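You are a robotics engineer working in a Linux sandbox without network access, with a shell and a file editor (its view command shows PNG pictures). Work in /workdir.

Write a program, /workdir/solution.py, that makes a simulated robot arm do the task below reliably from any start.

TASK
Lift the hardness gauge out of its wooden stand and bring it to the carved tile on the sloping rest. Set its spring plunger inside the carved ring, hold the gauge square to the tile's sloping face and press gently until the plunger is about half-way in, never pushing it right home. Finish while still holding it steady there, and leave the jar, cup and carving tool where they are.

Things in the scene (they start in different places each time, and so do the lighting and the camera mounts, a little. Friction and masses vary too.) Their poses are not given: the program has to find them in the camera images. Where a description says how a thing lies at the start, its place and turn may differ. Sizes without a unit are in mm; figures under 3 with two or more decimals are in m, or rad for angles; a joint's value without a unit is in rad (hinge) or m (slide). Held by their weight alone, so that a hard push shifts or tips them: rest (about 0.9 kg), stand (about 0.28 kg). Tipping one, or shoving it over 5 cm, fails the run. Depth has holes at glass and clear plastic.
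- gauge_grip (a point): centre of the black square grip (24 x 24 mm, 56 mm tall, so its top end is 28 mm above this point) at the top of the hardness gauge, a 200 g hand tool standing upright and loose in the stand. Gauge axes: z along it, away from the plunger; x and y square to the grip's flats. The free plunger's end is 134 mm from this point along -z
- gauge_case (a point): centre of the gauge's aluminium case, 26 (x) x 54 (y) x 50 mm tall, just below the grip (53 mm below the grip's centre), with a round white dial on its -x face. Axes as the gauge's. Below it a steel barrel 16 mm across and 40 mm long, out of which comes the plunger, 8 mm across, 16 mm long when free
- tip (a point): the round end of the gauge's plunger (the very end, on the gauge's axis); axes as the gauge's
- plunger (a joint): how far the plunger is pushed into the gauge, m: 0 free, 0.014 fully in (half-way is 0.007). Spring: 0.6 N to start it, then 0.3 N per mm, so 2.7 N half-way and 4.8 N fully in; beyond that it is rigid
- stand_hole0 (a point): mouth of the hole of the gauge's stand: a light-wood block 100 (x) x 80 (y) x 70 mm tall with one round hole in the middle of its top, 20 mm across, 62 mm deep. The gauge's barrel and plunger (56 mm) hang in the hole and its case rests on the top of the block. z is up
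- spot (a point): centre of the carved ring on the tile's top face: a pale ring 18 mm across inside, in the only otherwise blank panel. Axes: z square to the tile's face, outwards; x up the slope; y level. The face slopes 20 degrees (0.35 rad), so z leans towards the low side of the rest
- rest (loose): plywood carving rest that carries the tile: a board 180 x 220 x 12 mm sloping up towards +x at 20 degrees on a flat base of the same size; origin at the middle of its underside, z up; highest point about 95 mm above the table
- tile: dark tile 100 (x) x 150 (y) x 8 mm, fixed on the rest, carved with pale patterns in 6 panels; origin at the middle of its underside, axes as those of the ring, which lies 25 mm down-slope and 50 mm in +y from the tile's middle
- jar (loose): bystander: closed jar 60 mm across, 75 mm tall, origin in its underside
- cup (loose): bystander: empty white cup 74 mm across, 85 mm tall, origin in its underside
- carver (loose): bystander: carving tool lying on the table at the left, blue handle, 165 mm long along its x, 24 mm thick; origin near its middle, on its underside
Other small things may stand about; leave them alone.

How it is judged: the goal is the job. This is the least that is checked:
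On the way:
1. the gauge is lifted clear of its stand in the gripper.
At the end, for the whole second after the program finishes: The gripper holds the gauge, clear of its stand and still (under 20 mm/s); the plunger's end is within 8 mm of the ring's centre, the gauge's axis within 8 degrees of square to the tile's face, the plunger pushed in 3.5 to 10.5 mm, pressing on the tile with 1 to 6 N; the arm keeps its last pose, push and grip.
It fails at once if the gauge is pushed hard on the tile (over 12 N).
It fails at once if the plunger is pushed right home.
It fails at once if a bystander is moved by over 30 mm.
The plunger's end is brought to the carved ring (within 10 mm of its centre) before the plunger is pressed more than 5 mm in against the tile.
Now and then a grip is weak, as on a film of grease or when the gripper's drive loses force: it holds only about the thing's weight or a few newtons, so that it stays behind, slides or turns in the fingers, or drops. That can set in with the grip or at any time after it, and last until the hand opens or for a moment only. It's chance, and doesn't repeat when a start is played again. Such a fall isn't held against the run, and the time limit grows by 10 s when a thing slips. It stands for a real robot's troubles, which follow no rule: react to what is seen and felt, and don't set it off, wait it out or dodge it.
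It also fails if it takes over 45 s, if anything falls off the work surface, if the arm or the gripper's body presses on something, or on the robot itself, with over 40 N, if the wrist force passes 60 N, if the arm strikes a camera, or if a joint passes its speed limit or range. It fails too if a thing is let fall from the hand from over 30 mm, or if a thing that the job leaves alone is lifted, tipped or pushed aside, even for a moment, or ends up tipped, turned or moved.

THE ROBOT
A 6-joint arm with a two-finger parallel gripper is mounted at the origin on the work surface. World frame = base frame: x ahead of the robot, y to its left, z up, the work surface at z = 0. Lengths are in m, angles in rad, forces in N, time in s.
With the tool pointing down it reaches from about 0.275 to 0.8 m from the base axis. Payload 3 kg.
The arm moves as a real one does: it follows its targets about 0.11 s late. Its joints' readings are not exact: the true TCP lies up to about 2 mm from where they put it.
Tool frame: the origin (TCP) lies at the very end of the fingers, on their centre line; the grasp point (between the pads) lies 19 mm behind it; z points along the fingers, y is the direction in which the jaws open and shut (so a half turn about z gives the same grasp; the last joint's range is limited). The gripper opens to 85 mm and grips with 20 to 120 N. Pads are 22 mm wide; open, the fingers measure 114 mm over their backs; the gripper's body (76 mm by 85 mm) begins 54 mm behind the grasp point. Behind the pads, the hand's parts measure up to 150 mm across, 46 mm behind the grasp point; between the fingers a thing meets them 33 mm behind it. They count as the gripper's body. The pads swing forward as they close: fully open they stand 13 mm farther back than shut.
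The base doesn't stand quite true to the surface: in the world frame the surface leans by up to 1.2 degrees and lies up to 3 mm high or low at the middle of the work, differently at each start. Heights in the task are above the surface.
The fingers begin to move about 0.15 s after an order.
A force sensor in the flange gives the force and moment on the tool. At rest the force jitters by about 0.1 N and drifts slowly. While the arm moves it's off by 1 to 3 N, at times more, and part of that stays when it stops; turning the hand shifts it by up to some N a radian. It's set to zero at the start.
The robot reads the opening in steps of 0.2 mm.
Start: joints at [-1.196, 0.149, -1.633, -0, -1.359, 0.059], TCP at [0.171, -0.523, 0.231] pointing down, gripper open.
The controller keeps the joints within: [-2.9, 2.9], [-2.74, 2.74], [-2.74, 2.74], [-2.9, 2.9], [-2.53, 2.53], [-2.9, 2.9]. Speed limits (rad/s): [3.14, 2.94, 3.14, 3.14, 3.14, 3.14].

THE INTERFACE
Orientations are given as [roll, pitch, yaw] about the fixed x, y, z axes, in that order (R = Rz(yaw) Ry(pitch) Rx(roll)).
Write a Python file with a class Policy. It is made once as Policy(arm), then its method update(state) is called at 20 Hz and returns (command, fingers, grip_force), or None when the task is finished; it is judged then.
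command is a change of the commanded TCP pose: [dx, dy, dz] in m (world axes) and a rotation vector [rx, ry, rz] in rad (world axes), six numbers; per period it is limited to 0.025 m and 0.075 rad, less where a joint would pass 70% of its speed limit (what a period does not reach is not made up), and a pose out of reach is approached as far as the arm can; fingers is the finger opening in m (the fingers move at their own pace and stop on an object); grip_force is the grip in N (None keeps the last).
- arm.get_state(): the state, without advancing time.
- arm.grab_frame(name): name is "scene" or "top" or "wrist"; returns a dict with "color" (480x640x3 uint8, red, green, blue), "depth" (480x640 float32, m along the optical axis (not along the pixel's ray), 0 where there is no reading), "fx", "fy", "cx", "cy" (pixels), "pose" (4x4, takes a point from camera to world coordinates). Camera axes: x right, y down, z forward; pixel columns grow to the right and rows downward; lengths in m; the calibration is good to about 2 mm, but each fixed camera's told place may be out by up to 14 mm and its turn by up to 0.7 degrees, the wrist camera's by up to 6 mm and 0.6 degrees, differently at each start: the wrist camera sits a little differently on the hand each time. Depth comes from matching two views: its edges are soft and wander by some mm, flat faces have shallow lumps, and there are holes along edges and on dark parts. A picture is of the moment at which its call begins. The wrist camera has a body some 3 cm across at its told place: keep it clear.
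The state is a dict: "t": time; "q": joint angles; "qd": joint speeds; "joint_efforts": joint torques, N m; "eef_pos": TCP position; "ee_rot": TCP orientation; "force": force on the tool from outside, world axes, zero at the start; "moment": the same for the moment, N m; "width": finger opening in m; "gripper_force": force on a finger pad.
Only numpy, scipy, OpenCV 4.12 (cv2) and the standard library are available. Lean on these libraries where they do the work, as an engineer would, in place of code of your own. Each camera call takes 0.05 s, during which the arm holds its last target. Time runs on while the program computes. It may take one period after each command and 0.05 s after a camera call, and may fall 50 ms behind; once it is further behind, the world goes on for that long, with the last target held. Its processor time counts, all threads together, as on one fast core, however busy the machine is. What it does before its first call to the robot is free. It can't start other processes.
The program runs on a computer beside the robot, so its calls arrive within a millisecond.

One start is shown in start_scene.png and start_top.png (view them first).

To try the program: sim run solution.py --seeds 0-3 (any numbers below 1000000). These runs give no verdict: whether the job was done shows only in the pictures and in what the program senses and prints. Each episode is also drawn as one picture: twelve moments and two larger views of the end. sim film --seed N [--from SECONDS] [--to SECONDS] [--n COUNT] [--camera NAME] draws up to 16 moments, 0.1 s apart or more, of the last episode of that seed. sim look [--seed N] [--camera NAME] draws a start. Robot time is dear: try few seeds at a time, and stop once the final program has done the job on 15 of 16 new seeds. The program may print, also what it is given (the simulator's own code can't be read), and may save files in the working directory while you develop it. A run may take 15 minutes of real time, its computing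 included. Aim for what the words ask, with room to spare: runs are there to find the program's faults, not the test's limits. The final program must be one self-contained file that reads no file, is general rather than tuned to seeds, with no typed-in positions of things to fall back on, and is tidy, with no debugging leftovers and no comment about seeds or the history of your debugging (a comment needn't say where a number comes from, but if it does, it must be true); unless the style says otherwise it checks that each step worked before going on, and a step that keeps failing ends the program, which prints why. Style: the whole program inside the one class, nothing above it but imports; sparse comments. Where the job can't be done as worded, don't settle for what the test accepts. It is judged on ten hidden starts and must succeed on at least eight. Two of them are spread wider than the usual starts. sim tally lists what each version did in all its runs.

View /workdir/start_scene.png

View /workdir/start_top.png

```bash
cd /workdir; ls -la; sim --help; sim run --help; sim look --help; sim film --help; nproc; python3 -V
```

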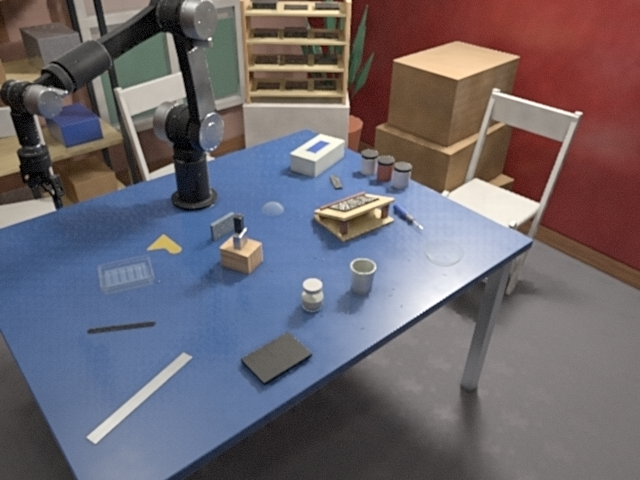

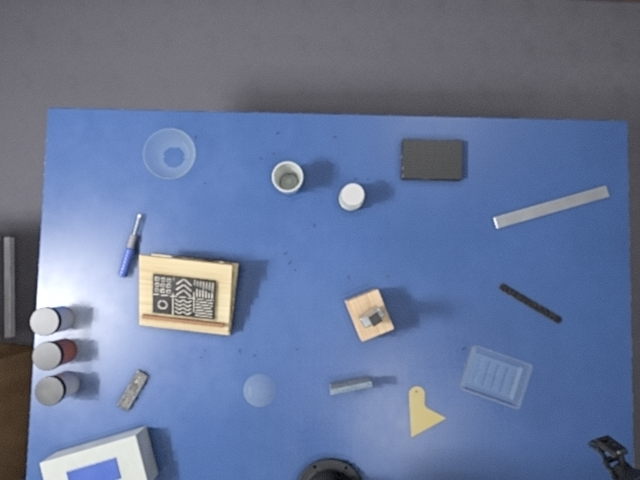

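```text
total 820
drwxr-xr-x  3 agent agent   4096 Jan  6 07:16 .
drwxr-xr-x 23 root  root    4096 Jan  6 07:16 ..
drwxr-xr-x  2 agent agent   4096 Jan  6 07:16 pics
-rw-r--r--  1 agent agent 441138 Jan  1  1970 start_scene.png
-rw-r--r--  1 agent agent 382334 Jan  1  1970 start_top.png
usage: sim [-h] {run,look,film,tally} ...

positional arguments:
  {run,look,film,tally}

options:
  -h, --help            show this help message and exit
usage: sim run [-h] [--seeds SEEDS] [--film] program

positional arguments:
  program

options:
  -h, --help     show this help message and exit
  --seeds SEEDS
  --film
usage: sim look [-h] [--seed SEED] [--camera CAMERA]

options:
  -h, --help       show this help message and exit
  --seed SEED
  --camera CAMERA
usage: sim film [-h] [--seed SEED] [--from START] [--to STOP] [--n N]
                [--camera CAMERA]

options:
  -h, --help       show this help message and exit
  --seed SEED
  --from START
  --to STOP
  --n N
  --camera CAMERA
4
Python 3.13.15
```

```bash
cd /workdir; mkdir -p dev; cat > dev/cap.py <<'E'
import numpy as np, pickle, os, time
class Policy:
    def __init__(s, arm):
        s.arm=arm
    def update(s, st):
        d={n:s.arm.grab_frame(n) for n in ('top','scene','wrist')}
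        d['st']=st
        k=len([f for f in os.listdir('/workdir/dev') if f.startswith('s0_')])
        pickle.dump(d,open(f'/workdir/dev/s0_{k}.pkl','wb'))
        print(k,st)
        for n in ('top','scene','wrist'): print(n,d[n]['fx'],d[n]['cx'],d[n]['cy'],np.round(d[n]['pose'],3))
        return None
E
sim run dev/cap.py --seeds 0; ls dev pics; for i in 1 2 3 4 5; do sim look --seed $i --camera top; done
```

```text
seed 0: ran (1.45 s)
  peaks (forces smoothed over 0.04 s; joint_speed as a share of its limit): {'wrist_N': 0.02, 'joint_speed': 0.0}
  printed:
    0 {'t': 0.0, 'q': array([-1.19609644e+00,  1.49599675e-01, -1.63354252e+00,  8.21517739e-05,
           -1.35950366e+00,  5.88946617e-02]), 'qd': array([ 0.00099826, -0.00073859, -0.00237496, -0.00094785, -0.00151893,
           -0.00024346]), 'joint_efforts': array([-1.34852172e-01, -2.50166322e+01,  2.02257160e+01, -7.12993036e-01,
            2.24075721e-02,  3.24867676e-03]), 'eef_pos': array([ 0.17076621, -0.52255728,  0.23075418]), 'ee_rot': array([-3.14157448e+00,  1.05609913e-03, -1.25500837e+00]), 'force': array([0., 0., 0.]), 'moment': array([-5.39419678e-05, -7.58980720e-04,  4.59115331e-04]), 'gripper_force': 0.0, 'width': 0.08537399999999999}
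    top 494.27100510958195 315.9065448656745 241.2397901951838 [[-0.013 -0.998  0.068  0.546]
     [-1.     0.014  0.009  0.017]
     [-0.01  -0.068 -0.998  1.253]
     [ 0.     0.     0.     1.   ]]
    scene 535.5425727550763 312.27421112939527 249.20768569364608 [[ 0.646  0.444 -0.621  1.576]
     [ 0.763 -0.363  0.535 -0.791]
     [ 0.012 -0.82  -0.573  1.017]
     [ 0.     0.     0.     1.   ]]
    wrist 445.06562161439854 318.16724487927365 241.94089170936445 [[-0.95  -0.298 -0.092  0.218]
     [-0.312  0.909  0.276 -0.586]
     [ 0.001  0.291 -0.957  0.373]
     [ 0.     0.     0.     1.   ]]
1 run
dev:
cap.py
s0_0.pkl

pics:
picture: /workdir/pics/look_1.png
picture: /workdir/pics/look_2.png
picture: /workdir/pics/look_3.png
picture: /workdir/pics/look_4.png
picture: /workdir/pics/look_5.png
```

```bash
cd /workdir; python3 -c "
import cv2,numpy as np
im=[cv2.imread(f'pics/look_{i}.png') for i in range(1,6)]
print(im[0].shape)
im.append(cv2.imread('start_top.png'))
im=[cv2.resize(i,(640,480)) for i in im]
cv2.imwrite('dev/m.png',np.vstack([np.hstack(im[:3]),np.hstack(im[3:])]))"; sim run dev/cap.py --seeds 1-5 | grep -v '^     '|head -0; ls dev
```

View /workdir/dev/m.png

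```text
(480, 640, 3)
cap.py
m.png
s0_0.pkl
s0_1.pkl
s0_2.pkl
s0_3.pkl
s0_4.pkl
s0_5.pkl
```

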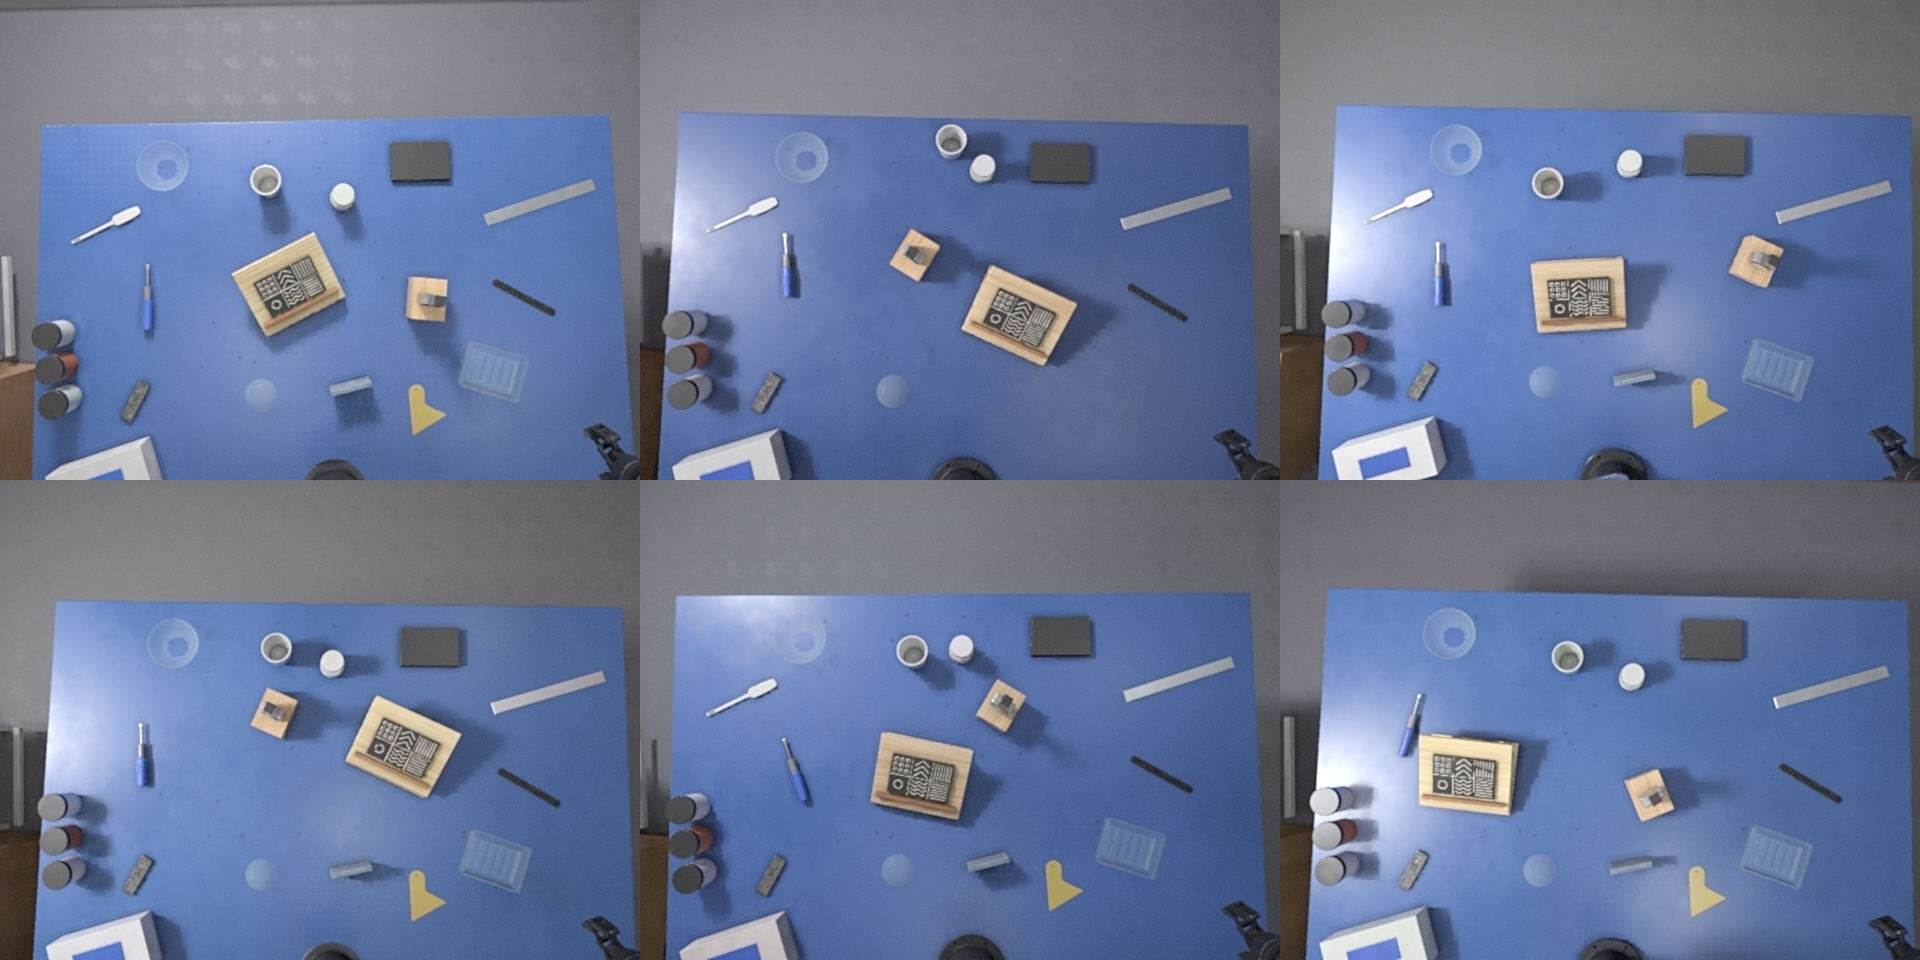

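```bash
cd /workdir; cat > dev/u.py <<'E'
import numpy as np, cv2, pickle
def cloud(f):
    d=f['depth'].astype(float); v,u=np.mgrid[:480,:640]
    P=np.stack([(u-f['cx'])/f['fx']*d,(v-f['cy'])/f['fy']*d,d],-1)
    return P@f['pose'][:3,:3].T+f['pose'][:3,3], d>0
def hv(f,lo=-.02,hi=.2):
    P,ok=cloud(f); im=cv2.applyColorMap(np.clip((P[...,2]-lo)/(hi-lo)*255,0,255).astype(np.uint8),cv2.COLORMAP_TURBO); im[~ok]=0; return im
E
cd dev; python3 -c "
from u import *
from scipy.spatial.transform import Rotation as R
rows=[]
for k in (0,1,2):
  d=pickle.load(open(f's0_{k}.pkl','rb'))
  rows.append(np.hstack([hv(d['top']),hv(d['scene']),d['wrist']['color'][...,::-1] if k else hv(d['wrist'],0,.35)]))
  T=np.eye(4);T[:3,:3]=R.from_euler('xyz',d['st']['ee_rot']).as_matrix();T[:3,3]=d['st']['eef_pos']
  print(np.round(np.linalg.inv(T)@d['wrist']['pose'],4))
cv2.imwrite('m.png',np.vstack(rows))"
```

View /workdir/dev/m.png

```text
[[ 1.300e-03 -9.570e-01 -2.901e-01  7.480e-02]
 [ 1.000e+00  9.000e-04  1.300e-03 -2.560e-02]
 [-1.000e-03 -2.901e-01  9.570e-01 -1.422e-01]
 [ 0.000e+00  0.000e+00  0.000e+00  1.000e+00]]
[[ 1.300e-03 -9.570e-01 -2.901e-01  7.480e-02]
 [ 1.000e+00  9.000e-04  1.300e-03 -2.560e-02]
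 [-1.000e-03 -2.901e-01  9.570e-01 -1.422e-01]
 [ 0.000e+00  0.000e+00  0.000e+00  1.000e+00]]
[[ 1.300e-03 -9.570e-01 -2.901e-01  7.480e-02]
 [ 1.000e+00  9.000e-04  1.300e-03 -2.560e-02]
 [-1.000e-03 -2.901e-01  9.570e-01 -1.422e-01]
 [ 0.000e+00  0.000e+00  0.000e+00  1.000e+00]]
```

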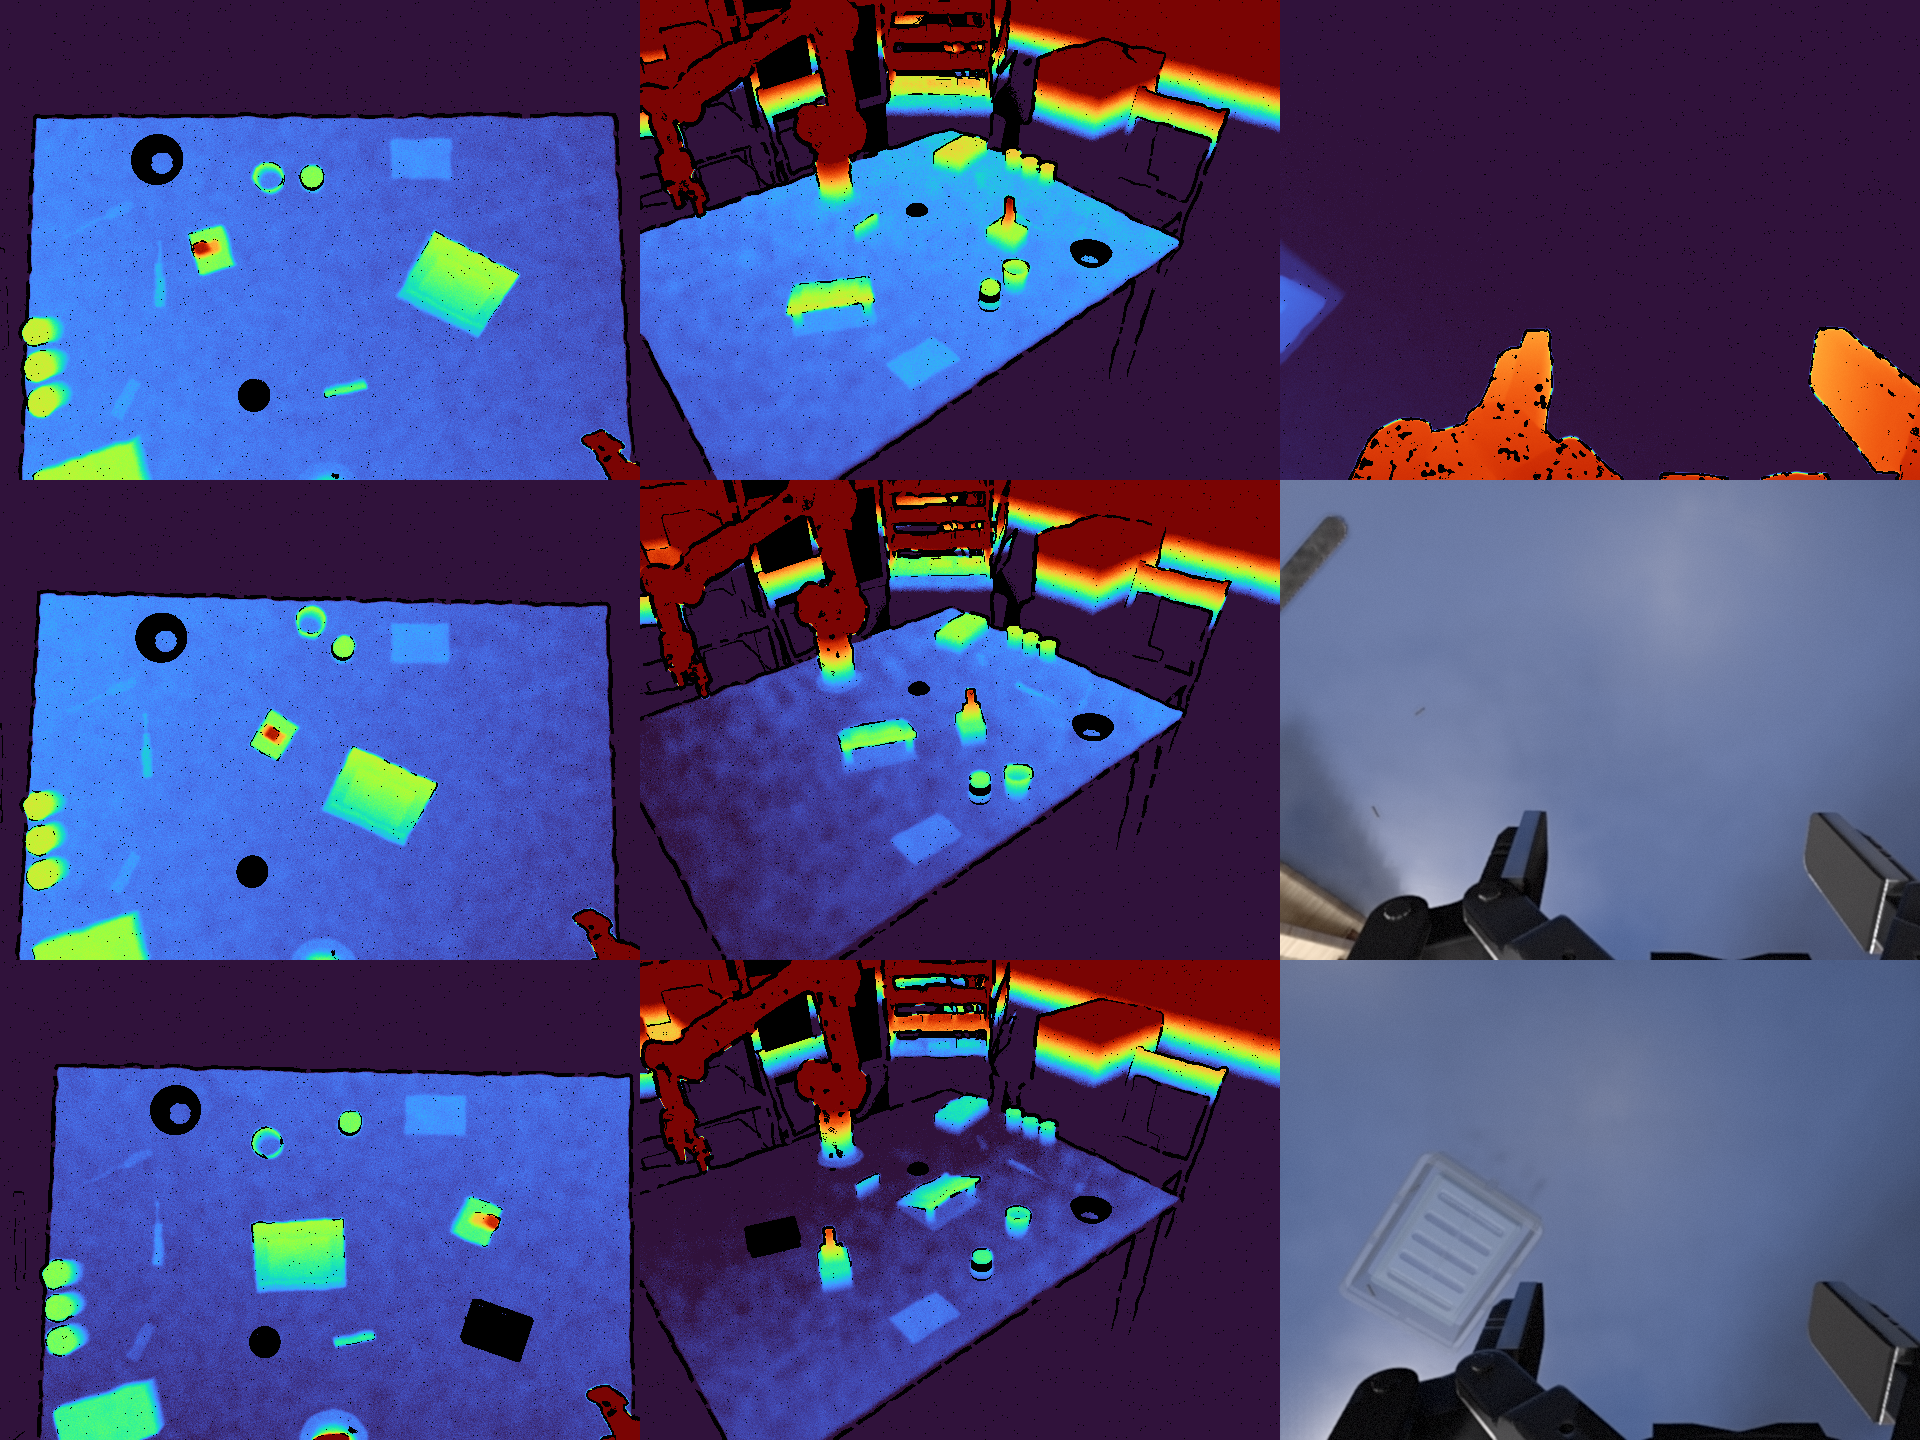

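```bash
cd /workdir/dev; cat > p1.py <<'E'
from u import *
from scipy.spatial.transform import Rotation as R
from scipy import ndimage as ndi
rows=[];rows2=[]
for k in range(6):
  d=pickle.load(open(f's0_{k}.pkl','rb'))
  T=np.eye(4);T[:3,:3]=R.from_euler('xyz',d['st']['ee_rot']).as_matrix();T[:3,3]=d['st']['eef_pos']
  f=dict(d['wrist']);f['pose']=np.linalg.inv(T)@f['pose']
  print(f['fx'],f['fy'],f['cx'],f['cy'],f['pose'][:3,3])
  P,ok=cloud(f); p=P[ok&(f['depth']<.2)]*1000
  im=np.full((500,900,3),255,np.uint8)
  for (a,b,ox,oy) in ((1,2,320,100),(0,2,780,100),(1,0,320,400)):
    u=(p[:,a]*4+ox).astype(int);v=(-p[:,b]*4+oy-80*(b==2)).astype(int);m=(u>=0)&(u<900)&(v>=0)&(v<500)&(p[:,2]>-55)
    im[v[m],u[m]]=np.where(p[m,1:2]>0,(200,0,0),(0,0,200))
    cv2.drawMarker(im,(ox,oy-80*(b==2)),(0,150,0))
  rows.append(cv2.resize(im,(630,350)))
  rows2.append(cv2.resize(cv2.convertScaleAbs(f['color'][300:,:,::-1],alpha=2),(630,177)))
cv2.imwrite('m.png',np.vstack([np.hstack(rows[:3]),np.hstack(rows[3:]),np.hstack(rows2[:3]),np.hstack(rows2[3:])]))
E
python3 p1.py
```

View /workdir/dev/m.png

```text
445.06562161439854 445.06562161439854 318.16724487927365 241.94089170936445 [ 0.07480136 -0.02558743 -0.14215525]
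445.06562161439854 445.06562161439854 318.16724487927365 241.94089170936445 [ 0.07479585 -0.02559555 -0.1421663 ]
445.06562161439854 445.06562161439854 318.16724487927365 241.94089170936445 [ 0.0748001  -0.02558939 -0.142162  ]
445.06562161439854 445.06562161439854 318.16724487927365 241.94089170936445 [ 0.07480232 -0.02558931 -0.1421634 ]
445.06562161439854 445.06562161439854 318.16724487927365 241.94089170936445 [ 0.07480425 -0.02558634 -0.14216362]
445.06562161439854 445.06562161439854 318.16724487927365 241.94089170936445 [ 0.07479548 -0.02559555 -0.142162  ]
```

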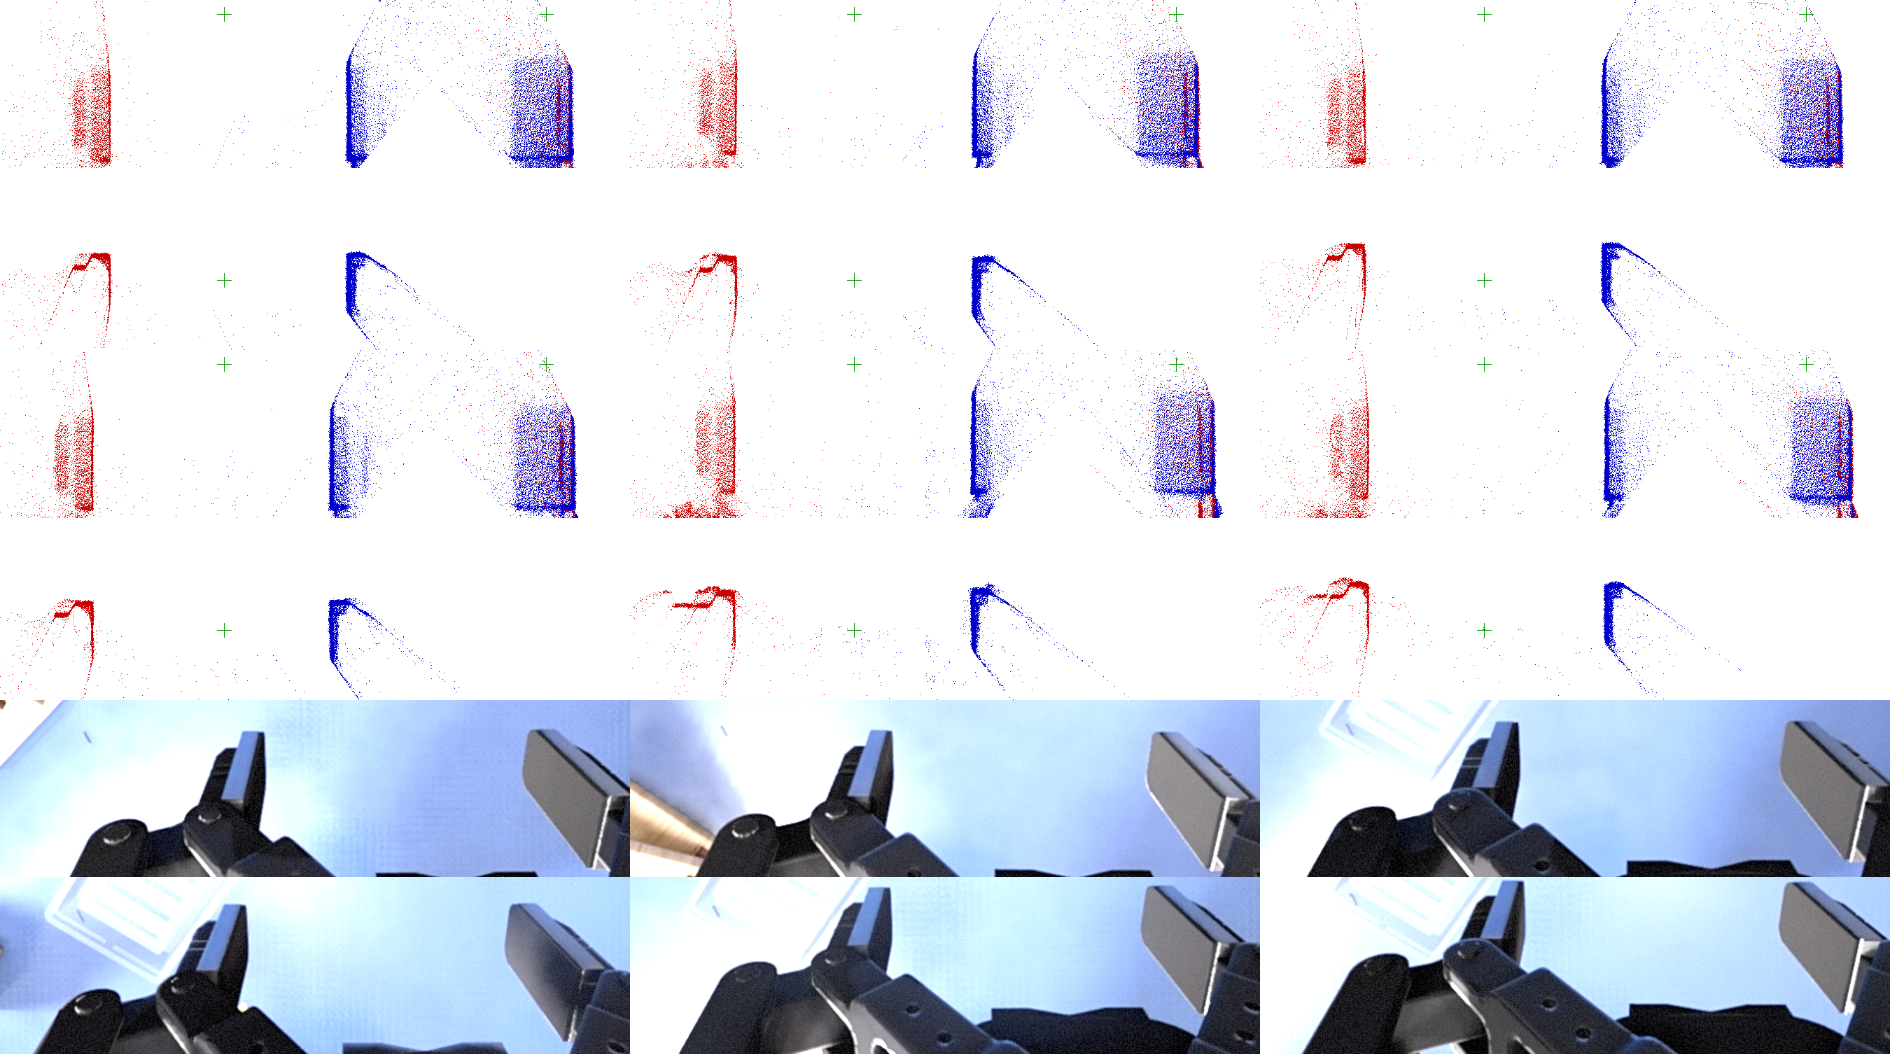

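```bash
cd /workdir/dev; cat > ex.py <<'E'
import numpy as np, cv2, pickle, os, time
from scipy import ndimage as ndi
from scipy.spatial.transform import Rotation as Rot
class Policy:
    def __init__(s, arm):
        s.arm=arm; s.g=s.run(); s.fing=.085; s.force=60; s.log=[]; s.fr={}
        s.id=None;s.tag=''
    def update(s, st):
        s.st=st; s.p=np.array(st['eef_pos']); s.R=Rot.from_euler('xyz',st['ee_rot']).as_matrix()
        s.log.append(dict(st,tag=s.tag))
        try: c=next(s.g)
        except StopIteration:
            pickle.dump((s.log,s.fr),open(f'/workdir/dev/ex_{s.id}.pkl','wb')); return None
        return (np.zeros(6) if c is None else c), s.fing, s.force
    def snap(s,name,cam='wrist'):
        f=s.arm.grab_frame(cam); f['st']=s.st; s.fr[name]=f; return f
    def cloud(s,f):
        d=f['depth'].astype(float); v,u=np.mgrid[:480,:640]
        P=np.stack([(u-f['cx'])/f['fx']*d,(v-f['cy'])/f['fy']*d,d],-1)
        return P@f['pose'][:3,:3].T+f['pose'][:3,3], d>0
    def wait(s,t):
        for _ in range(round(t/.05)): yield
    def move(s,p,R,v=.3,w=.9):
        dp=p-s.cp; dr=Rot.from_matrix(R@s.cR.T).as_rotvec()
        n=int(max(np.linalg.norm(dp)/v,np.linalg.norm(dr)/w,.2)*1.57/.05)+1
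        for k in np.diff(.5-.5*np.cos(np.linspace(0,np.pi,n+1))): yield np.r_[dp,dr]*k
        s.cp,s.cR=p.copy(),R
        yield from s.wait(.4)
        print(s.tag,round(s.st['t'],2),'err',np.round((s.p-p)*1e3,1),np.round(Rot.from_matrix(s.R@R.T).as_rotvec(),3),'q',np.round(s.st['q'],2),'F',np.round(s.st['force'],2))
    def down(s,yaw): return Rot.from_euler('xyz',[np.pi,0,yaw]).as_matrix()
    def plane(s,p,tols):
        k=np.ones(len(p),bool)
        for t in tols:
            c=p[k].mean(0); n=np.linalg.eigh(np.cov(p[k].T))[1][:,0]; n*=np.sign(n[2]); k=abs((p-c)@n)<t
        return c,n
    def run(s):
        s.cp,s.cR=s.p.copy(),s.R
        f=s.snap('top','top'); w=s.snap('w0')
        T=np.eye(4);T[:3,:3]=s.R;T[:3,3]=s.p
        w2=dict(w,pose=np.linalg.inv(T)@w['pose']); P,ok=s.cloud(w2); p=P[ok&(P[...,2]>-.042)&(P[...,2]<-.022)]
        a=p[p[:,1]>0]; b=p[p[:,1]<0]
        xs=np.percentile(b[:,0],85); ya=np.percentile(a[:,1],30); 
        off=np.array([.011-xs,.0427-ya,0]); print('off',off)
        P,ok=s.cloud(f)
        ok&=(P[...,0]>.2)&(P[...,0]<.85)&(abs(P[...,1])<.55)
        c,n=s.plane(P[ok&(abs(P[...,2])<.04)][::7],(.01,.005,.004)); h=(P-c)@n
        g=np.median(P[ok&(h>.15)&(h<.2)&(P[...,1]>-.45)],0); print('gauge',g)
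        s.id='%d_%d'%(g[0]*1000,g[1]*1000)
        lab,k=ndi.label(ndi.binary_opening(ok&(h>.03)&(h<.1),iterations=2)); m=lab==np.argmax(np.bincount(lab.ravel())[1:])+1
        rc,rn=s.plane(P[ndi.binary_erosion(m,iterations=4)],(.008,.005,.005)); print('rest',rc,rn,np.degrees(np.arccos(rn[2])))
        y=np.cross(rn,[0,0,1]);y=-y/np.linalg.norm(y); x=np.cross(y,rn)
        if x[2]<0: x,y=-x,-y
        ring=rc-.03*x+.05*y
        s.tag='viewg'
        R=s.down(np.arctan2(g[1],g[0]))
        yield from s.move(np.array([s.cp[0],s.cp[1],.27]),s.cR)
        yield from s.move(np.array([g[0],g[1],.25]),R)
        w=s.snap('g1'); P,ok=s.cloud(w); P=P+s.R@off
        near=ok&(np.hypot(P[...,0]-g[0],P[...,1]-g[1])<.05)&(P[...,2]<.2)
        zt=np.percentile(P[near&(P[...,2]>.15)][:,2],70)
        top=P[near&(abs(P[...,2]-zt)<.003)]; g=top.mean(0)
        case=P[near&(abs(P[...,2]-zt+.056)<.003)][:,:2]; e=np.linalg.eigh(np.cov(case.T))[1][:,0]
        ang=cv2.minAreaRect(top[:,:2].astype(np.float32)*1000); print(ang,e)
        yaw=np.radians(ang[2]); y0=np.arctan(e[1]/e[0]); yaw=y0+(yaw-y0+np.pi/4)%(np.pi/2)-np.pi/4
        R=s.down(yaw); s.tag='pre'
        yield from s.move(g+[0,0,.02],R)
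        s.snap('g2'); s.tag='at'
        yield from s.move(g+[0,0,-.024-.019],R,v=.12)
        s.snap('g3'); s.fing=0.0; s.tag='close'
        yield from s.wait(1.2)
        s.snap('g4'); s.tag='lift'
        yield from s.move(s.cp+[0,0,.11],R,v=.12)
        s.snap('h1'); s.snap('h1s','scene')
        sg=1 if (y@R[:,0])>0 else -1
        R=np.column_stack([sg*y,np.cross(-rn,sg*y),-rn]); s.tag='hover'
        yield from s.move(ring+rn*(.119+.06)-.03*R[:,0],R,v=.2)
        s.snap('h2'); s.tag='hover2'
        yield from s.move(ring+rn*(.119+.02),R,v=.1)
        s.snap('h3'); yield from s.wait(.5); s.tag='press'
        f0=s.st['force']@rn
        for i in range(120):
            yield np.r_[-rn*.0003,0,0,0]
            if s.st['force']@rn-f0>2.6: break
        s.tag='hold'
        yield from s.wait(1.)
        s.snap('h4');s.snap('h4s','scene')
E
cd ..; sim run dev/ex.py --seeds 0-1; ls dev pics
```

```text
seed 0: ran (24.8 s)
  peaks (forces smoothed over 0.04 s; joint_speed as a share of its limit): {'wrist_N': 10.13, 'joint_speed': 0.23}
  printed:
    off [ 0.00226074 -0.00189214  0.        ]
    gauge [0.60764686 0.27595226 0.1843318 ]
    rest [ 0.5233978  -0.30580521  0.0752715 ] [-0.2512144   0.12697813  0.95956651] 16.348675318990395
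    viewg 0.85 err [ 0.2 -0.5  0.9] [-0.002 -0.001  0.   ] q [-1.2   0.13 -1.57  0.   -1.44  0.06] F [ 0.05  0.35 -0.74]
    viewg 6.05 err [-0.  -0.3  0.6] [ 0.001 -0.001  0.   ] q [ 0.47  0.45 -1.22  0.   -1.46  0.05] F [-6.52 -4.87 -0.41]
    ((600.1560668945312, 275.4111633300781), (24.32978630065918, 23.21202850341797), 26.503740310668945) [-0.85542455 -0.51792745]
    pre 6.85 err [0.5 0.1 1.3] [ 0.001 -0.002  0.   ] q [ 0.48  0.46 -1.31  0.   -1.37  0.02] F [-6.39 -4.18 -0.35]
    at 8.15 err [ 0.1 -0.2  0.4] [ 0.    -0.001  0.   ] q [ 0.48  0.5  -1.39  0.   -1.26  0.02] F [-6.05 -4.42  0.33]
    lift 11.3 err [-0.1 -0.2  0.4] [ 0.    -0.001  0.   ] q [ 0.48  0.43 -1.25  0.   -1.46  0.02] F [-6.5  -4.74 -3.74]
    hover 16.1 err [-0.2 -0.2  0.3] [ 0.001 -0.     0.   ] q [-0.43 -0.15 -1.94 -0.01 -1.06 -1.53] F [-5.42 -6.87 -3.15]
    hover2 17.35 err [ 0.3 -0.1  0.6] [ 0.001 -0.001  0.001] q [-0.37 -0.09 -1.97 -0.03 -0.98 -1.46] F [-5.43 -8.04 -2.7 ]
seed 1: ran (20.35 s)
  peaks (forces smoothed over 0.04 s; joint_speed as a share of its limit): {'wrist_N': 7.9, 'joint_speed': 0.27}
  printed:
    off [0.00143988 0.00424482 0.        ]
    gauge [ 0.47013486 -0.21449412  0.16871457]
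    rest [0.51365901 0.12272688 0.06933631] [-0.2428152  -0.13427428  0.96073472] 16.1091786680957
    viewg 0.85 err [ 0.3 -0.6  1.1] [-0.002 -0.001  0.   ] q [-1.2   0.13 -1.57  0.   -1.44  0.06] F [ 0.28  0.24 -0.44]
    viewg 3.55 err [-0.1 -0.1  0.6] [-0.    -0.001 -0.   ] q [-0.37  0.05 -1.7   0.   -1.39  0.06] F [ 1.74  3.41 -0.02]
    ((480.3835144042969, -236.4556121826172), (22.941953659057617, 23.8503360748291), 81.211181640625) [-0.99573923  0.09221385]
    pre 4.5 err [1.4 0.4 1.2] [-0.001 -0.002  0.002] q [-0.39  0.13 -1.71  0.   -1.29 -0.24] F [1.94 3.44 0.33]
    at 5.8 err [ 0.1 -0.3  0.5] [-0.    -0.001  0.   ] q [-0.4   0.19 -1.78  0.   -1.17 -0.24] F [1.16 3.76 0.53]
    lift 8.95 err [-0.1 -0.3  0.4] [-0.    -0.001  0.   ] q [-0.4   0.1  -1.65  0.   -1.38 -0.24] F [ 1.25  4.05 -2.67]
    hover 12.6 err [ 0.  -0.2  1.1] [ 0.    -0.001 -0.001] q [ 0.42 -0.41 -2.16  0.03 -1.12  1.48] F [-0.44  0.38 -1.17]
    hover2 13.85 err [ 0.1 -0.5  0.4] [-0.001 -0.    -0.001] q [ 0.34 -0.33 -2.17  0.05 -1.02  1.39] F [ 0.15  1.07 -2.55]
seed 0 drawn, picture: /workdir/pics/film_8_0.png
seed 1 drawn, picture: /workdir/pics/film_8_1.png
2 run
dev:
cap.py
ex.py
ex_470_-214.pkl
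ex_607_275.pkl
m.png
p1.py
s0_0.pkl
s0_1.pkl
s0_2.pkl
s0_3.pkl
s0_4.pkl
s0_5.pkl
u.py

pics:
film_8_0.png
film_8_1.png
look_1.png
look_2.png
look_3.png
look_4.png
look_5.png
```

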